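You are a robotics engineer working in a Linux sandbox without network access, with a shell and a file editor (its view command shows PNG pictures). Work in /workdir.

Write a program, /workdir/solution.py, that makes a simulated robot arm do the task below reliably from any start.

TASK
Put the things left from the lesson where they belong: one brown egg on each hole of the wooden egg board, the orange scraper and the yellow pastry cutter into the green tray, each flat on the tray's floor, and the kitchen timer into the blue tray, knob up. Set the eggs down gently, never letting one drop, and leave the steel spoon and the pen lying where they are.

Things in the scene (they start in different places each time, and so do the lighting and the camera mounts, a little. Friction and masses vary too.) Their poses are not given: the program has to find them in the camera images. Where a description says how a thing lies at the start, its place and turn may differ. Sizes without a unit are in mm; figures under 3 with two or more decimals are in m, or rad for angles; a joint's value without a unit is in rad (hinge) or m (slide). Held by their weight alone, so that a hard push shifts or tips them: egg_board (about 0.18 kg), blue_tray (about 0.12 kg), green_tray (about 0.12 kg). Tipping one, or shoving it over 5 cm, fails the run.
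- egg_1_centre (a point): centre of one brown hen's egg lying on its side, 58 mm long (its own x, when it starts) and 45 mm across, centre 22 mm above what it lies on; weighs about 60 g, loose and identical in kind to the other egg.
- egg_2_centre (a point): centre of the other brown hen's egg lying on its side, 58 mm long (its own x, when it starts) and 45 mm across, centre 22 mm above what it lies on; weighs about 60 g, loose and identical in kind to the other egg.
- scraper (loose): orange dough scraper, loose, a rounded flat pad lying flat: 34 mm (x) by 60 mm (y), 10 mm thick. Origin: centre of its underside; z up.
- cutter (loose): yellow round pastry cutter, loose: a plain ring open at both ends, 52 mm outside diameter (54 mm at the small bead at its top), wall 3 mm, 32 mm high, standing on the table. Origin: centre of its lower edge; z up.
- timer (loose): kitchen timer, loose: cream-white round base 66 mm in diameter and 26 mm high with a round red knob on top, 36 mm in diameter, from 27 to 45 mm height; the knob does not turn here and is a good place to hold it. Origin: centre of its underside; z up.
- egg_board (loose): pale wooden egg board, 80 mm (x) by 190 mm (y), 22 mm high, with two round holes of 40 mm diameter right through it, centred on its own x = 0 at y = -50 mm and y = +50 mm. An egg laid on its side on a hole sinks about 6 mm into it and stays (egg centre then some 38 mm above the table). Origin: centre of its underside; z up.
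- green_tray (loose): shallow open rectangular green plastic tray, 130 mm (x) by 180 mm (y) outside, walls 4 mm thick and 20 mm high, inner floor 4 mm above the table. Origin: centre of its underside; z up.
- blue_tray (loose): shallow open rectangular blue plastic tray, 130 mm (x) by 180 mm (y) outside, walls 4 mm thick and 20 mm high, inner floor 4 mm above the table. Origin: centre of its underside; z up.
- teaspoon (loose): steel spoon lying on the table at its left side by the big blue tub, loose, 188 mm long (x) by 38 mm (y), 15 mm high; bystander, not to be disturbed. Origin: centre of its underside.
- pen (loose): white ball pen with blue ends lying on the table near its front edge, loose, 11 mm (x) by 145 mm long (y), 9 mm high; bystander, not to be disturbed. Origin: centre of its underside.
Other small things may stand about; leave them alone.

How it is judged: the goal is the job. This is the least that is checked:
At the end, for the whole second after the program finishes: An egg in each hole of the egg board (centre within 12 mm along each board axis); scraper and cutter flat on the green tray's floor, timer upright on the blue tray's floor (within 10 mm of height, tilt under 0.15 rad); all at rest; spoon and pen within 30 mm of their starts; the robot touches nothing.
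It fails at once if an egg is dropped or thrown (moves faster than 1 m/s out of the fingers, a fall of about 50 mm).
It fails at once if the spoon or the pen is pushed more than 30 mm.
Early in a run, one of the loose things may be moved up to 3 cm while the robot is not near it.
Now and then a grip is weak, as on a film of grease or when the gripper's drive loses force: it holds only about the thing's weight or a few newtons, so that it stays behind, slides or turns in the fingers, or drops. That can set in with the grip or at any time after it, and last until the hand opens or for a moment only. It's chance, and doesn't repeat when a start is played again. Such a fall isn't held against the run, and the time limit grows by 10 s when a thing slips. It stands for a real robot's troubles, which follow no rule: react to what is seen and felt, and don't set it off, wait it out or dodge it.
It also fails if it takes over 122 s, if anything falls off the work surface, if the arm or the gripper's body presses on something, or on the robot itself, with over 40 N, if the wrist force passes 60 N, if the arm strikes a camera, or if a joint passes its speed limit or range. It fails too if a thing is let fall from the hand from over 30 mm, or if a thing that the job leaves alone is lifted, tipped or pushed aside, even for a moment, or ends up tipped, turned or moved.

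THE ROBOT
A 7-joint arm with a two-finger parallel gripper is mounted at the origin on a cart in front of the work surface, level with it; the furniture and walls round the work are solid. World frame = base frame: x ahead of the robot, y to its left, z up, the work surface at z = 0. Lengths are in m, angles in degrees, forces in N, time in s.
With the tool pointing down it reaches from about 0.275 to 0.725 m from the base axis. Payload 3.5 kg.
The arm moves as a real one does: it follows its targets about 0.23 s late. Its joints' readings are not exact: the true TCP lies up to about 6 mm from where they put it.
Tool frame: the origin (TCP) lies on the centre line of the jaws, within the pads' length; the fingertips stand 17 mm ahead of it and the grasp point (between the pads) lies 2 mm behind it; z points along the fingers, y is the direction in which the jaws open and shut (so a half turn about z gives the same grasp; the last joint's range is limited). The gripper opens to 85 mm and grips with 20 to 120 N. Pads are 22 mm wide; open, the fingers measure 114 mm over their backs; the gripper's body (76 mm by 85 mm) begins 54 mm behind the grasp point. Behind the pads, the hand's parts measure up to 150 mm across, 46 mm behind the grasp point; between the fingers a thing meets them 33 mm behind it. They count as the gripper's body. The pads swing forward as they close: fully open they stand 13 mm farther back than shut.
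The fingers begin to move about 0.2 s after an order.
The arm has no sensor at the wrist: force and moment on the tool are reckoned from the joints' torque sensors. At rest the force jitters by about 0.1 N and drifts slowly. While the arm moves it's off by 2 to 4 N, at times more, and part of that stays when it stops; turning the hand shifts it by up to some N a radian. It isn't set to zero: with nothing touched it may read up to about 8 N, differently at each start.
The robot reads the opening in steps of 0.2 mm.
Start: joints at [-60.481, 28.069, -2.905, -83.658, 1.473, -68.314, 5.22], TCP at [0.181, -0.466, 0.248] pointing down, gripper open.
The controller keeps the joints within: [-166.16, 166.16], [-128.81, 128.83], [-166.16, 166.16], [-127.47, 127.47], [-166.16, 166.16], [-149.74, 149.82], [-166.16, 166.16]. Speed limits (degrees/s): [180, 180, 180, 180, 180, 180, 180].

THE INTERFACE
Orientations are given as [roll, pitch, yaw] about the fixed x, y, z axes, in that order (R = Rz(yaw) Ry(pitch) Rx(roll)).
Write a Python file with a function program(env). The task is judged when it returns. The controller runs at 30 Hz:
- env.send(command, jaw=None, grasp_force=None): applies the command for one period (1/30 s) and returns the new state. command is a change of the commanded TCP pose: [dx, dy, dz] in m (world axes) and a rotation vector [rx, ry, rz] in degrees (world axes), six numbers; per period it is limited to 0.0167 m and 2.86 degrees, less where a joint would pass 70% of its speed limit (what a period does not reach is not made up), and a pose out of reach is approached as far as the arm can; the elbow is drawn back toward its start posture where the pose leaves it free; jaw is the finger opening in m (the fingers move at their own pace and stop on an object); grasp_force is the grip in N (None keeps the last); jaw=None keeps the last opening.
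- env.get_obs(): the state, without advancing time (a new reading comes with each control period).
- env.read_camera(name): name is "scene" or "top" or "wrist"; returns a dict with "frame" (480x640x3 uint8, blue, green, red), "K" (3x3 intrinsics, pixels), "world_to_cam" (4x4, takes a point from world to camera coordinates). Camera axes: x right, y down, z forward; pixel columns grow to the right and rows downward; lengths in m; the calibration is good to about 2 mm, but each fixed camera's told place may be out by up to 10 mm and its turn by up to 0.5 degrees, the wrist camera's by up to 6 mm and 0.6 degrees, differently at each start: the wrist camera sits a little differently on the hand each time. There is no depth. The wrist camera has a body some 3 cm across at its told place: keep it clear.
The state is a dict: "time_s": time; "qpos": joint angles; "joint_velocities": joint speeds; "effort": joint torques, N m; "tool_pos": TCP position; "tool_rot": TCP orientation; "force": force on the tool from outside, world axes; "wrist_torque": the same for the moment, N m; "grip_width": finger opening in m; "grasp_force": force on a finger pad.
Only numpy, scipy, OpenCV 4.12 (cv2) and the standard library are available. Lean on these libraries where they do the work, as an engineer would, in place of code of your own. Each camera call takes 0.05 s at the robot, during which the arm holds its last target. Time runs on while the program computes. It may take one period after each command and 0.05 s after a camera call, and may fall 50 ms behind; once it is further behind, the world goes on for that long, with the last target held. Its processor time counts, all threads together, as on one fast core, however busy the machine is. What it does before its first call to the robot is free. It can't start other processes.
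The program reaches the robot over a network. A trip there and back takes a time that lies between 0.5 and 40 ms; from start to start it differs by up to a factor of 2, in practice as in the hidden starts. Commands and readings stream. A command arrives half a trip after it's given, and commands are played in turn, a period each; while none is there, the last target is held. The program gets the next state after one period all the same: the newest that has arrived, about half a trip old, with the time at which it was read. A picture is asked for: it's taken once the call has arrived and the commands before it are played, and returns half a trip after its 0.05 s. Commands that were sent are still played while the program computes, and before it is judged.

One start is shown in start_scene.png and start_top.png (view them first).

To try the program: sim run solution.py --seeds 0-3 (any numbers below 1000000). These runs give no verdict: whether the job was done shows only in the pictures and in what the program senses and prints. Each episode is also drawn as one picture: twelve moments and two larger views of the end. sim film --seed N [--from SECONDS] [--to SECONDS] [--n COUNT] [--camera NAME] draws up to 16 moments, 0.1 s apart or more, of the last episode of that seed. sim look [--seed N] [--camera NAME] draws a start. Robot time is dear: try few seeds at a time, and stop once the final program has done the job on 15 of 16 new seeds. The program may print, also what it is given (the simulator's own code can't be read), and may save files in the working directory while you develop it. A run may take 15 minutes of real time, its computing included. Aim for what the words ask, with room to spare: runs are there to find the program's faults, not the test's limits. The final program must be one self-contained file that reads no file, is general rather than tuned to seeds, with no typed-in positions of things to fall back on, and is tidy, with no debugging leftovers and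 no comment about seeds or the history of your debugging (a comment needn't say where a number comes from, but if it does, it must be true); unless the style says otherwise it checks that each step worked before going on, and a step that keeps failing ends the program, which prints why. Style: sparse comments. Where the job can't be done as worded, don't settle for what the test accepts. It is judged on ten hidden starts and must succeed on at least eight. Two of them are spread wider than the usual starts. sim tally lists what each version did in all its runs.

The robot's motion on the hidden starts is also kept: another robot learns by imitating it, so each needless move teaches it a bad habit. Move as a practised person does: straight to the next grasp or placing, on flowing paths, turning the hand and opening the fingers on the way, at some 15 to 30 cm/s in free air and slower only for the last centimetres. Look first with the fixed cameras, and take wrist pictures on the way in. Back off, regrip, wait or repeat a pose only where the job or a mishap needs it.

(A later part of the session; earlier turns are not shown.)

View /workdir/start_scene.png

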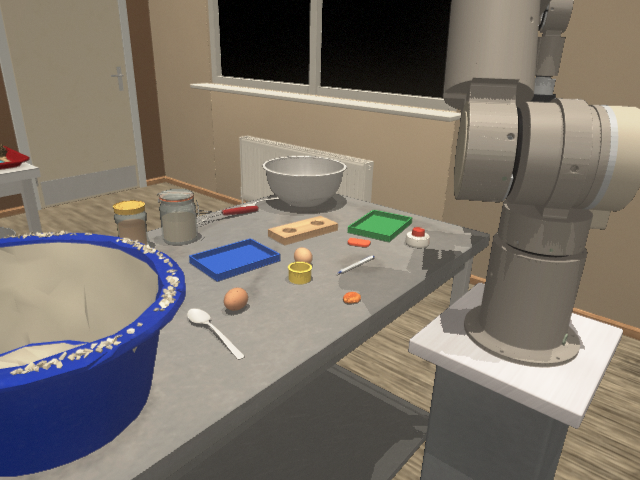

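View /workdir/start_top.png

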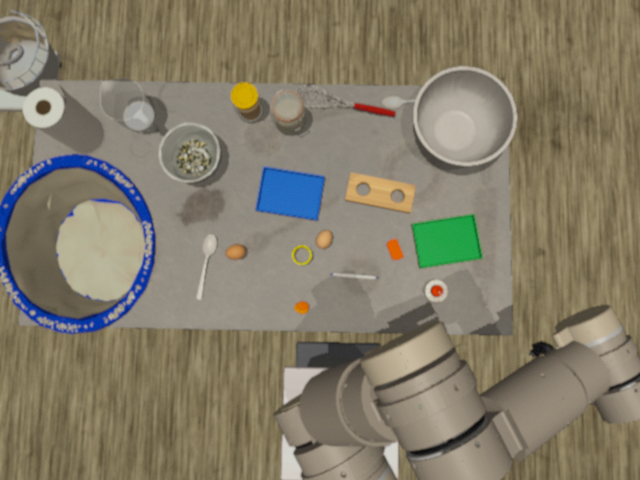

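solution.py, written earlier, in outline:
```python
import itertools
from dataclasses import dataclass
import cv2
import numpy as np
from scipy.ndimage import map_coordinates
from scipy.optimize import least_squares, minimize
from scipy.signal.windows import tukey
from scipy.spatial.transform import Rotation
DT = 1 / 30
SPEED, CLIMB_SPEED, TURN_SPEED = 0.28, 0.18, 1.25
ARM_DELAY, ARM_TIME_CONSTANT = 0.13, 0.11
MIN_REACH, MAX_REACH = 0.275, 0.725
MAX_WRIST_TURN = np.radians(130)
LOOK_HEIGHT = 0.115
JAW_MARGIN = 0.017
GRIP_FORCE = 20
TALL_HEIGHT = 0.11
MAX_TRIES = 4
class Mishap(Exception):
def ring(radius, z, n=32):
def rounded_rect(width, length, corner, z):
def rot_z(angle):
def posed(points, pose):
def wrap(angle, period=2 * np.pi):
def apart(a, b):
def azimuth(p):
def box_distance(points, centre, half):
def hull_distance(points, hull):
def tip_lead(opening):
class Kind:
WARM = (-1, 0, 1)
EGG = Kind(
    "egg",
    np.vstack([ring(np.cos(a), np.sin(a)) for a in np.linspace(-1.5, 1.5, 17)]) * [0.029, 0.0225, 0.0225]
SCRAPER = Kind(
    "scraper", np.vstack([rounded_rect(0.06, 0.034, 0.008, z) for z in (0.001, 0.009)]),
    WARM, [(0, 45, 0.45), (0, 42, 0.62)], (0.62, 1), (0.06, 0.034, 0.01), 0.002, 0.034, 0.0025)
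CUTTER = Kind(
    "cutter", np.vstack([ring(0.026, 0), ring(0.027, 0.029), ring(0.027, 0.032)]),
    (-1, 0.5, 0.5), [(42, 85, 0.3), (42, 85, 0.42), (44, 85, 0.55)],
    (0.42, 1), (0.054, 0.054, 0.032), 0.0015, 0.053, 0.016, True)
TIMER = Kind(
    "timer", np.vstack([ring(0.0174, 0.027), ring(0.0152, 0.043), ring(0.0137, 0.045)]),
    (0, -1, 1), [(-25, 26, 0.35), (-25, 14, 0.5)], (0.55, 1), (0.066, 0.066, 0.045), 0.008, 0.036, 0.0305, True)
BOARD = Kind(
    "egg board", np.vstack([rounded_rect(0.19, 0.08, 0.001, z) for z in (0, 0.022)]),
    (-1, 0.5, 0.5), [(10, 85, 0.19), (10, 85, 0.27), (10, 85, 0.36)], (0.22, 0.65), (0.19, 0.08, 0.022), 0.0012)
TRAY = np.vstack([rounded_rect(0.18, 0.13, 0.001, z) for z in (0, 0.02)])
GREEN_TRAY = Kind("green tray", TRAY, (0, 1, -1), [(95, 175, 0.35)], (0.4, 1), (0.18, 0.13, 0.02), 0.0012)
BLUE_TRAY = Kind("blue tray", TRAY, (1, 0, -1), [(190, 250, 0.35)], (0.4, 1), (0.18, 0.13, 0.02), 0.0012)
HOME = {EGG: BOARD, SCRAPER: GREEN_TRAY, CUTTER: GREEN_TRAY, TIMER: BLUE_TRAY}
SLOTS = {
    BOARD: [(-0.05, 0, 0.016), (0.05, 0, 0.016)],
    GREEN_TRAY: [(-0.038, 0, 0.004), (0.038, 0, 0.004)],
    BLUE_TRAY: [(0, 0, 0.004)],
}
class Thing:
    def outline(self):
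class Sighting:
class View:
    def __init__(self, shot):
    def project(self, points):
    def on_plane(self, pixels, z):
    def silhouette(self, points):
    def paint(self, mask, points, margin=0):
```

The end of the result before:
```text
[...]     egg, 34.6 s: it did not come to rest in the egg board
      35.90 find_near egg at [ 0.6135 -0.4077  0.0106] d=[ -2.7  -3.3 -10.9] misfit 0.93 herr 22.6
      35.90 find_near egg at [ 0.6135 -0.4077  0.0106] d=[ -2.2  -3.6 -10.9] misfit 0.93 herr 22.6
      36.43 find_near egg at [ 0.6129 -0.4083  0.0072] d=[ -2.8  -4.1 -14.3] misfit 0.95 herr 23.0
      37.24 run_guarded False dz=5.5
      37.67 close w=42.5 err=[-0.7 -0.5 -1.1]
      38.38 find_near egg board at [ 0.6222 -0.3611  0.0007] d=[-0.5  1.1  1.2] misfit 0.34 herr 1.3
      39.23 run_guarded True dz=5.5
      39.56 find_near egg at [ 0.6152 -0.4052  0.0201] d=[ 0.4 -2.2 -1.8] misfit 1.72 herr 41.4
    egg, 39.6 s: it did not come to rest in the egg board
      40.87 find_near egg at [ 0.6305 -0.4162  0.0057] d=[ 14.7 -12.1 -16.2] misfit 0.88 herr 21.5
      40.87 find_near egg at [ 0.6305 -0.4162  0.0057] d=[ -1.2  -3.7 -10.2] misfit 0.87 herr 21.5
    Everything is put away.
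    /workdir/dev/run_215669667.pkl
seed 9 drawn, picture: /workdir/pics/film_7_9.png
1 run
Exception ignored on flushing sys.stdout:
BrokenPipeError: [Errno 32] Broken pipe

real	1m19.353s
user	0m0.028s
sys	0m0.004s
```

```bash
cd /workdir; cat > dev/pv.py <<'E'
import pickle,sys,cv2,numpy as np
log,pics=pickle.load(open(sys.argv[1],'rb'))
a,b=(float(x) for x in sys.argv[2:4]) if len(sys.argv)>2 else (0,999)
V=[]
for n,c,o in pics:
    if a<=o['time_s']<=b:
        im=cv2.resize(c['frame'],(400,300));cv2.putText(im,'%.1f'%o['time_s'],(5,20),0,.7,(255,255,255),2);V.append(im)
while len(V)%5:V.append(V[0]*0)
cv2.imwrite('dev/m.png',np.vstack([np.hstack(V[i:i+5]) for i in range(0,len(V),5)]))
E
cat > dev/lg.py <<'E'
import pickle,sys,numpy as np
np.set_printoptions(precision=1,suppress=True,linewidth=200)
log,pics=pickle.load(open(sys.argv[1],'rb'))
for c,j,o in log:
    if float(sys.argv[2])<=o['time_s']<=float(sys.argv[3]):print('%.2f'%o['time_s'],c[:3]*1e3,o['tool_pos']*1e3,o['force'],'%.1f %.1f'%(o['grip_width']*1e3,o['grasp_force']),j)
E
f=dev/run_215669667.pkl; python3 dev/pv.py $f; python3 dev/lg.py $f 21.5 22.7; echo; python3 dev/lg.py $f 33.6 34.6; echo;python3 dev/lg.py $f 13.7 14.6
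```

View /workdir/pics/film_7_9.png

View /workdir/dev/m.png

```text
21.52 [ 0.   0.  -0.8] [535.9   0.8  33.1] [-2.3 -0.9 -3.7] 51.0 0.0 0.051000000000000004
21.55 [ 0.   0.  -0.6] [535.7   0.7  29.5] [-2.7 -0.4 -3.8] 51.0 0.0 0.051000000000000004
21.58 [ 0.   0.  -0.4] [535.7   0.6  26.5] [-1.9 -1.  -2.8] 51.0 0.0 0.051000000000000004
21.62 [ 0.   0.  -0.2] [535.7   0.4  24.2] [-2.  -1.  -2.7] 51.0 0.0 0.051000000000000004
21.65 [ 0.  0. -0.] [535.9   0.3  22.3] [-2.9 -0.6 -3.4] 51.0 0.0 0.051000000000000004
21.68 [0. 0. 0.] [536.    0.3  20.7] [-2.8 -0.5 -2.9] 51.0 0.0 0
21.72 [0. 0. 0.] [536.2   0.2  19.5] [-2.9 -0.7 -2.5] 51.0 0.0 0
21.75 [0. 0. 0.] [536.3   0.2  18.6] [-3.1 -1.  -2.8] 51.0 0.0 0
21.78 [0. 0. 0.] [536.4   0.2  17.9] [-2.8 -1.  -2.9] 51.0 0.0 0
21.82 [0. 0. 0.] [536.5   0.2  17.3] [-2.9 -0.6 -2.7] 51.0 0.0 0
21.85 [0. 0. 0.] [536.5   0.2  16.9] [-3.  -0.5 -2.9] 51.0 0.0 0
21.88 [0. 0. 0.] [536.6   0.2  16.6] [-2.8 -0.6 -3.3] 50.5 0.0 0
21.92 [0. 0. 0.] [536.6   0.2  16.3] [-2.9 -0.6 -3.1] 46.3 0.0 0
21.95 [0. 0. 0.] [538.5   0.8  16.8] [0.9 4.6 2.6] 41.5 2.8 0
21.98 [0. 0. 0.] [539.2   0.9  17.2] [-7.2 -0.9 24.5] 36.7 12.8 0
22.02 [0.  0.  0.2] [540.1   1.   17.7] [-0.5  3.7 12.2] 32.9 22.4 0
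22.05 [0.  0.  0.5] [540.1   1.   17.6] [-1.4  6.8 28.1] 32.9 31.8 0
22.08 [0.  0.  0.2] [540.1   1.   17.6] [-0.8  5.2 26.3] 32.9 31.3 0
22.12 [0.  0.  0.4] [540.2   1.   17.6] [-1.6  5.7 28.7] 32.9 32.2 0
22.15 [0.  0.  1.1] [540.2   1.   17.6] [-1.2  5.7 26.9] 32.9 31.6 0
22.18 [0.  0.  1.6] [540.2   1.   17.6] [-0.7  5.1 26. ] 32.9 31.3 0
22.22 [0.  0.  2.2] [540.    0.7  17.7] [-1.4  0.7 21.5] 32.9 31.6 0
22.25 [0.  0.  3.1] [539.5   0.   17.7] [-2.3  0.3 19.8] 32.9 30.4 0
22.28 [0. 0. 4.] [539.1  -0.5  17.7] [-1.6 -0.9 10.6] 33.2 16.3 0
22.32 [0.  0.  4.8] [538.7  -0.7  17.7] [-1.2 -1.7  7.4] 33.4 9.6 0
22.35 [0.  0.  5.4] [537.8  -0.5  17.8] [-1.2 -1.5 -1.5] 33.4 4.7 0
22.38 [0.  0.  5.7] [536.4  -0.2  18. ] [-2.2 -0.7 -5.3] 33.4 3.0 0
22.42 [0.  0.  5.7] [535.4   0.1  19.1] [-2.  -0.7 -5.9] 33.4 2.5 0
22.45 [0.  0.1 5.7] [534.9   0.2  21.4] [-1.4 -0.8 -5.7] 33.4 2.1 0
22.48 [0.1 0.5 5.7] [534.8   0.2  24.7] [-0.8 -1.4 -5. ] 33.0 2.9 0
22.52 [0.2 1.  5.4] [534.8   0.1  28.7] [-1.3 -1.3 -4.9] 29.1 0.0 0
22.55 [0.3 1.7 4.8] [534.5   0.   33.2] [-1.5 -2.4 -4.1] 23.7 0.0 0
22.58 [0.4 2.2 3.4] [534.3   0.1  38.1] [-2.8 -2.4 -4.5] 18.4 0.0 0.046
22.62 [0.3 1.7 2.7] [534.5   0.1  43.3] [-2.3 -2.8 -3.4] 13.1 0.0 0.046
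22.65 [0.2 1.3 2. ] [535.    0.2  48.8] [-1.9 -1.9 -3.7] 7.6 0.0 0.046
22.68 [0.2 0.9 1.3] [535.8   0.2  54.4] [-1.6 -2.1 -3.4] 2.3 0.0 0.046

33.62 [-0.1 -0.2 -6.3] [ 612.7 -393.4  102. ] [-5.7  3.  -2.6] 42.5 20.4 0
33.66 [-0.1 -0.1 -6.6] [ 613.  -395.3  101.1] [-5.2  4.  -2. ] 42.5 20.4 0
33.69 [-0.1 -0.1 -6.5] [ 613.4 -397.    99.9] [-5.4  3.6 -1.5] 42.5 20.4 0
33.73 [-0.  -0.  -5.9] [ 613.7 -398.3   98. ] [-5.1  3.5 -1.1] 42.5 20.4 0
33.76 [ 0.  0. -5.] [ 613.6 -399.3   95.1] [-5.9  3.3 -0.8] 42.5 20.4 0
33.79 [ 0.   0.  -3.9] [ 613.8 -399.9   91.1] [-6.9  1.9 -1.6] 42.5 20.4 0
33.83 [ 0.   0.  -2.8] [ 614.6 -400.4   86.5] [-5.5  1.8 -2. ] 42.5 20.4 0
33.86 [ 0.   0.  -1.8] [ 615.2 -400.6   81.3] [-5.9  2.4 -3.1] 42.5 20.4 0
33.89 [ 0.   0.  -1.2] [ 615.4 -400.8   75.9] [-5.5  2.6 -2.4] 42.5 20.4 0
33.92 [ 0.   0.  -1.1] [ 615.  -400.9   70.4] [-5.8  2.4 -2. ] 42.5 20.4 0
33.96 [ 0.   0.  -1.2] [ 614.3 -401.    65.1] [-6.3  2.7 -3.3] 42.5 20.4 0
33.99 [ 0.   0.  -1.2] [ 613.6 -401.2   60.5] [-7.   2.6 -3.5] 42.5 20.4 0
34.02 [ 0.  0. -1.] [ 613.1 -401.5   56.7] [-7.   2.1 -4.6] 42.5 20.4 0
34.06 [ 0.   0.  -0.8] [ 612.9 -402.    53.9] [-7.3  2.2 -3.8] 42.5 20.4 0
34.09 [ 0.   0.  -0.6] [ 612.9 -402.6   51.8] [-6.   1.1 -3.5] 42.5 20.4 0
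34.12 [ 0.   0.  -0.4] [ 613.  -403.1   50.2] [-5.5  1.8 -3.5] 42.5 20.4 0
34.16 [ 0.   0.  -0.3] [ 613.2 -403.5   48.8] [-5.4  1.5 -3.5] 42.5 20.4 0
34.19 [ 0.   0.  -0.3] [ 613.2 -403.8   47.6] [-5.8  1.6 -4.3] 42.5 20.4 0
34.23 [ 0.   0.  -0.3] [ 613.2 -404.1   46.6] [-6.8  5.8 14.8] 42.5 21.6 0
34.26 [0. 0. 5.] [ 613.5 -404.5   46.7] [-6.3  4.5  5.2] 42.5 20.7 0
34.29 [0. 0. 0.] [ 613.7 -404.9   46.6] [-6.5  7.1 16.8] 42.5 21.6 0.056999999999999995
34.33 [0. 0. 0.] [ 613.7 -404.9   46.5] [-7.9  8.5 19.9] 42.5 21.5 0.056999999999999995
34.36 [0. 0. 0.] [ 613.8 -404.8   46.4] [-8.   7.3 20.3] 42.5 21.5 0.056999999999999995
34.39 [0. 0. 0.] [ 613.7 -404.8   46.5] [-7.4  6.7 19.6] 42.5 21.4 0.056999999999999995
34.42 [0. 0. 0.] [ 613.7 -404.8   46.5] [-7.   6.5 18.7] 42.5 21.4 0.056999999999999995
34.46 [0. 0. 0.] [ 613.7 -404.8   46.5] [-7.   6.2 17.9] 42.5 21.4 0.056999999999999995
34.49 [0. 0. 0.] [ 613.8 -404.8   46.5] [-7.   4.3  6.9] 43.0 5.7 0.056999999999999995
34.52 [0. 0. 0.] [ 613.6 -404.5   45.5] [-4.1  2.6 -2.4] 47.1 0.0 0.056999999999999995
34.56 [0. 0. 0.] [ 612.8 -403.8   44.2] [-4.6  3.  -5. ] 52.0 0.0 0.056999999999999995
34.59 [0. 0. 0.] [ 612.8 -403.6   43.8] [-4.2  2.6 -4.7] 56.3 0.0 0.056999999999999995

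13.72 [ 0.   0.  -1.2] [ 612.2 -311.5   53.3] [-4.1  1.7 -3.8] 41.7 20.3 0
13.75 [ 0.  0. -1.] [ 612.4 -311.8   51.6] [-4.6  1.1 -4. ] 41.7 20.3 0
13.78 [ 0.   0.  -0.8] [ 612.8 -312.    50.1] [-4.8  1.8 -3.5] 41.7 20.3 0
13.82 [ 0.   0.  -0.6] [ 613.1 -312.2   48.9] [-4.6  1.6 -3.2] 41.7 20.3 0
13.85 [ 0.   0.  -0.4] [ 613.4 -312.3   47.7] [-4.4  1.5 -3. ] 41.7 20.3 0
13.88 [ 0.   0.  -0.3] [ 613.7 -312.4   46.6] [-4.3  2.3 -3.2] 41.7 20.3 0
13.92 [ 0.   0.  -0.3] [ 614.  -312.5   45.5] [-4.3  1.6 -3.7] 41.7 20.3 0
13.95 [ 0.   0.  -0.3] [ 614.1 -312.5   44.4] [-4.7  1.6 -3. ] 41.7 20.3 0
13.98 [ 0.   0.  -0.3] [ 614.3 -312.5   43.5] [-4.2  1.5 -3.1] 41.7 20.3 0
14.02 [ 0.   0.  -0.3] [ 614.4 -312.5   42.7] [-4.6  2.  -3.2] 41.7 20.3 0
14.05 [ 0.   0.  -0.3] [ 614.4 -312.6   42. ] [-4.3  2.1 -3.2] 41.7 20.4 0
14.08 [ 0.   0.  -0.3] [ 614.5 -312.8   41.5] [-3.9  2.5 -2.5] 41.7 20.4 0
14.12 [ 0.   0.  -0.3] [ 614.5 -313.    41.1] [-4.5  3.3 -0.3] 41.7 20.5 0
14.15 [ 0.   0.  -0.3] [ 614.5 -313.2   40.9] [-4.6  3.6  1.5] 41.7 20.6 0
14.18 [0.  0.  2.1] [ 614.6 -313.4   40.8] [-4.6  4.3  2.7] 41.7 20.7 0
14.22 [0. 0. 0.] [ 614.6 -313.6   40.6] [-4.8  4.7  4.5] 41.7 20.8 0.056999999999999995
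14.25 [0. 0. 0.] [ 614.7 -313.7   40.4] [-5.   5.4  7.1] 41.7 20.9 0.056999999999999995
14.28 [0. 0. 0.] [ 614.7 -313.8   40.3] [-4.8  5.8  7.9] 41.7 20.9 0.056999999999999995
14.32 [0. 0. 0.] [ 614.7 -313.8   40.2] [-4.5  5.5  7.1] 41.7 20.9 0.056999999999999995
14.35 [0. 0. 0.] [ 614.6 -313.8   40.3] [-4.5  5.5  6.5] 41.7 20.8 0.056999999999999995
14.38 [0. 0. 0.] [ 614.6 -313.8   40.3] [-4.3  5.7  6.7] 41.7 20.9 0.056999999999999995
14.42 [0. 0. 0.] [ 614.7 -313.8   40.2] [-3.8  4.6  2.7] 42.3 5.6 0.056999999999999995
14.45 [0. 0. 0.] [ 614.3 -313.9   39.8] [-4.1  1.9 -2.4] 46.5 0.0 0.056999999999999995
14.48 [0. 0. 0.] [ 613.8 -313.9   39.2] [-3.8  1.9 -3.5] 51.3 0.0 0.056999999999999995
14.52 [0. 0. 0.] [ 613.5 -314.1   39.1] [-4.1  1.8 -3.3] 55.8 0.0 0.056999999999999995
```

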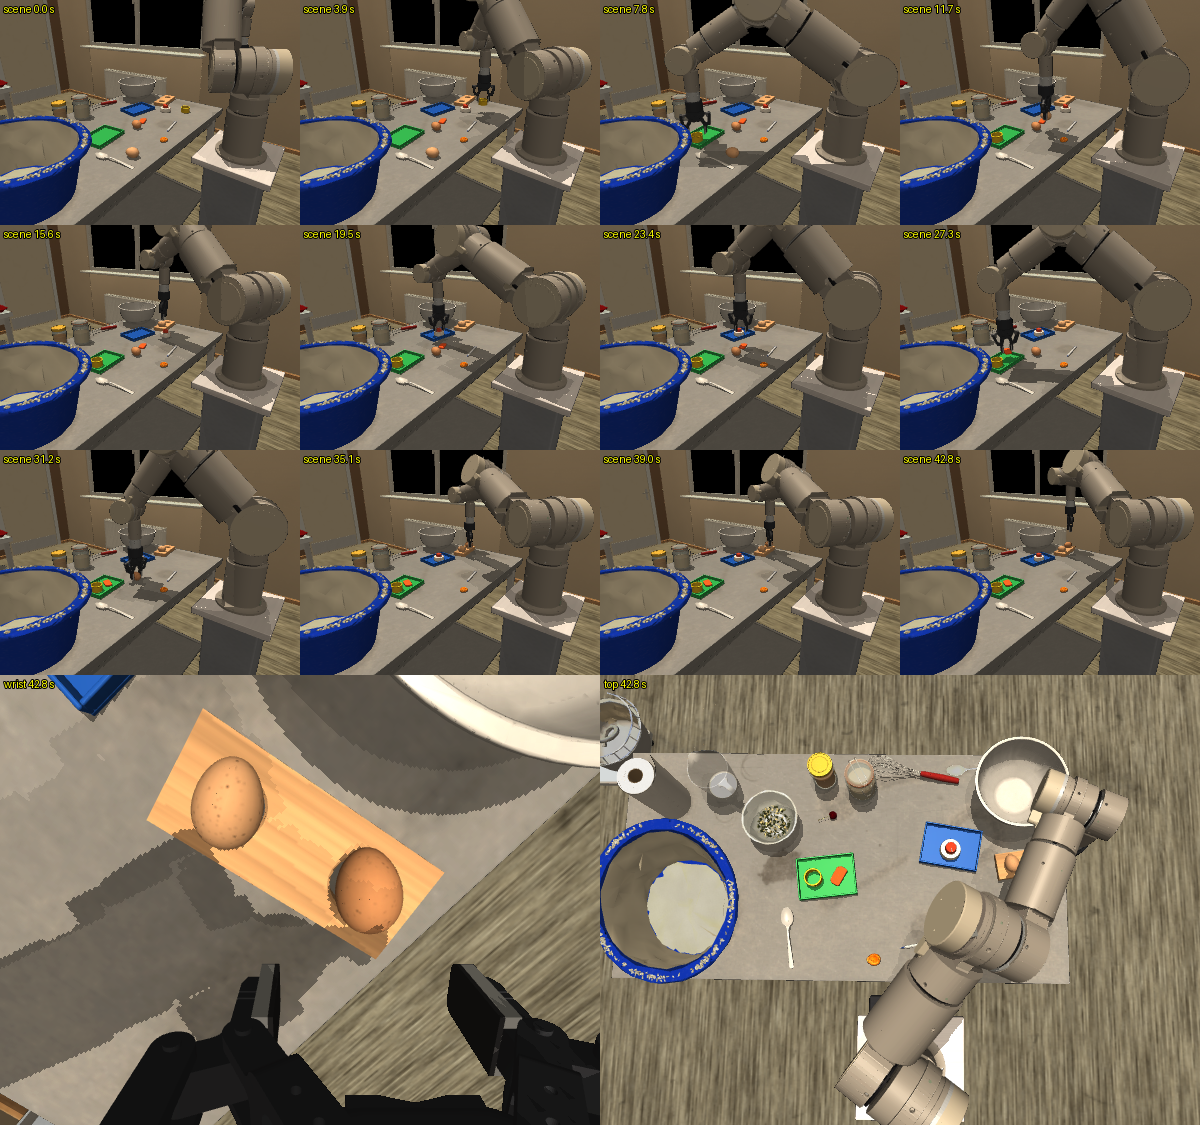

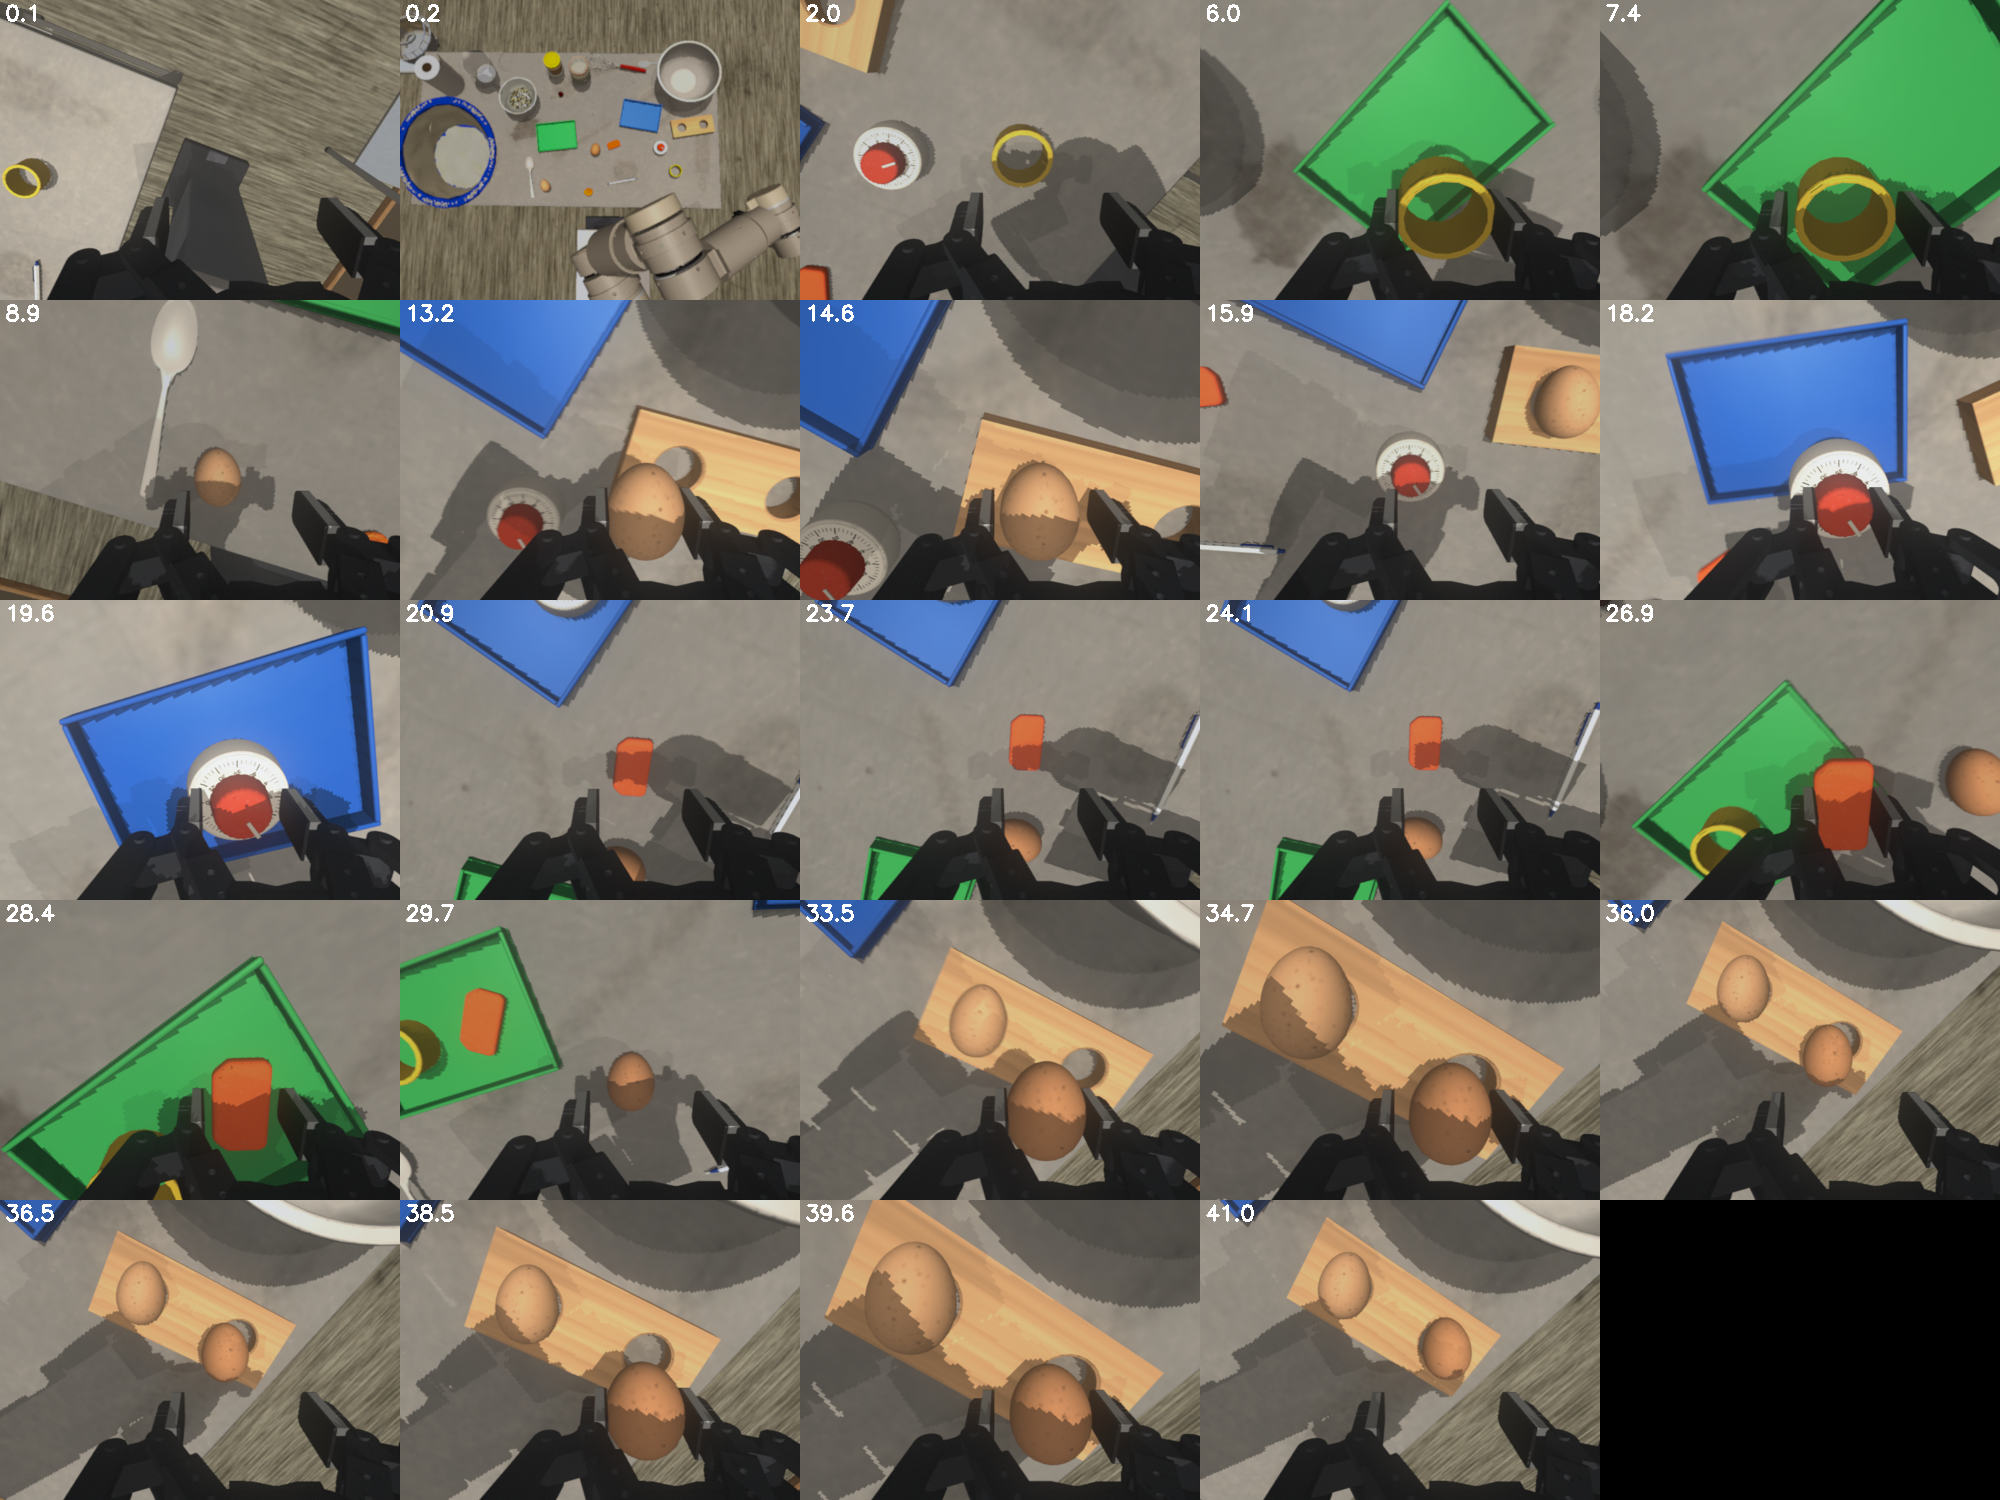

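```bash
cd /workdir; cat > dev/k.py <<'E'
import sys,pickle,glob,time;sys.path.insert(0,'.')
from solution import *
np.set_printoptions(precision=4,suppress=True,linewidth=200)
log,pics=pickle.load(open('dev/run_215669667.pkl','rb'))
print([o['qpos'] for c,j,o in log if 34.4<o['time_s']<34.45]); Q=np.array([o['qpos'] for c,j,o in log]);print(Q.min(0),Q.max(0))
class E:
    def read_camera(s,n):return s.p[1]
    def get_obs(s):return s.p[2]
e=E();e.p=pics[0];w=WristCamera(e);V=[];D=[];print(w.correction)
for i in (11,12):
    e.p=pics[i];v,h=w.look();px,po=list(v.blobs(SCRAPER,SCRAPER.colours[0],0,.3))[0]
    f=lambda x:hull_distance(px,v.silhouette(posed(np.vstack([rounded_rect(x[3],x[4],x[5],z) for z in(.002,.008)]),np.r_[x[:2],-.001,x[2]])))
    r=least_squares(f,[*po[:2],po[3],.06,.034,.006],loss='cauchy',x_scale=[.001,.001,.1,.001,.001,.001]);print(r.x,np.abs(r.fun).mean())
for i in (8,19,24,6):
    e.p=pics[i];v,h=w.look()
    V.append(np.vstack([cv2.applyColorMap(np.clip(a,0,255).astype('u1'),cv2.COLORMAP_TURBO) for a in((v.hue-15)*10,v.sat*350)]))
cv2.imwrite('dev/m.png',cv2.resize(np.hstack(V),None,fx=.75,fy=.75))
E
python3 dev/k.py
```

View /workdir/dev/m.png

```text
[array([-36.764 ,  67.6351,  25.117 , -38.4879, -23.9221, -76.9381, -60.2793])]
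[ -60.4823   27.7964  -10.0452 -107.0918  -26.1743  -91.3351  -64.1411] [ 48.0479  68.1196  29.6569 -28.6885   9.3616 -31.427   76.0616]
[[ 1.     -0.0014  0.      0.0026]
 [ 0.0014  1.      0.      0.0018]
 [ 0.      0.      1.     -0.0027]
 [ 0.      0.      0.      1.    ]]
[ 0.5381  0.0005 -1.2011  0.0586  0.0331  0.0052] 0.48926752461173445
[ 0.5344 -0.     -1.2147  0.0591  0.0336  0.0055] 0.45550073339680985
Traceback (most recent call last):
  File "/workdir/dev/k.py", line 15, in <module>
    e.p=pics[i];v,h=w.look()
        ~~~~^^^
IndexError: list index out of range
```

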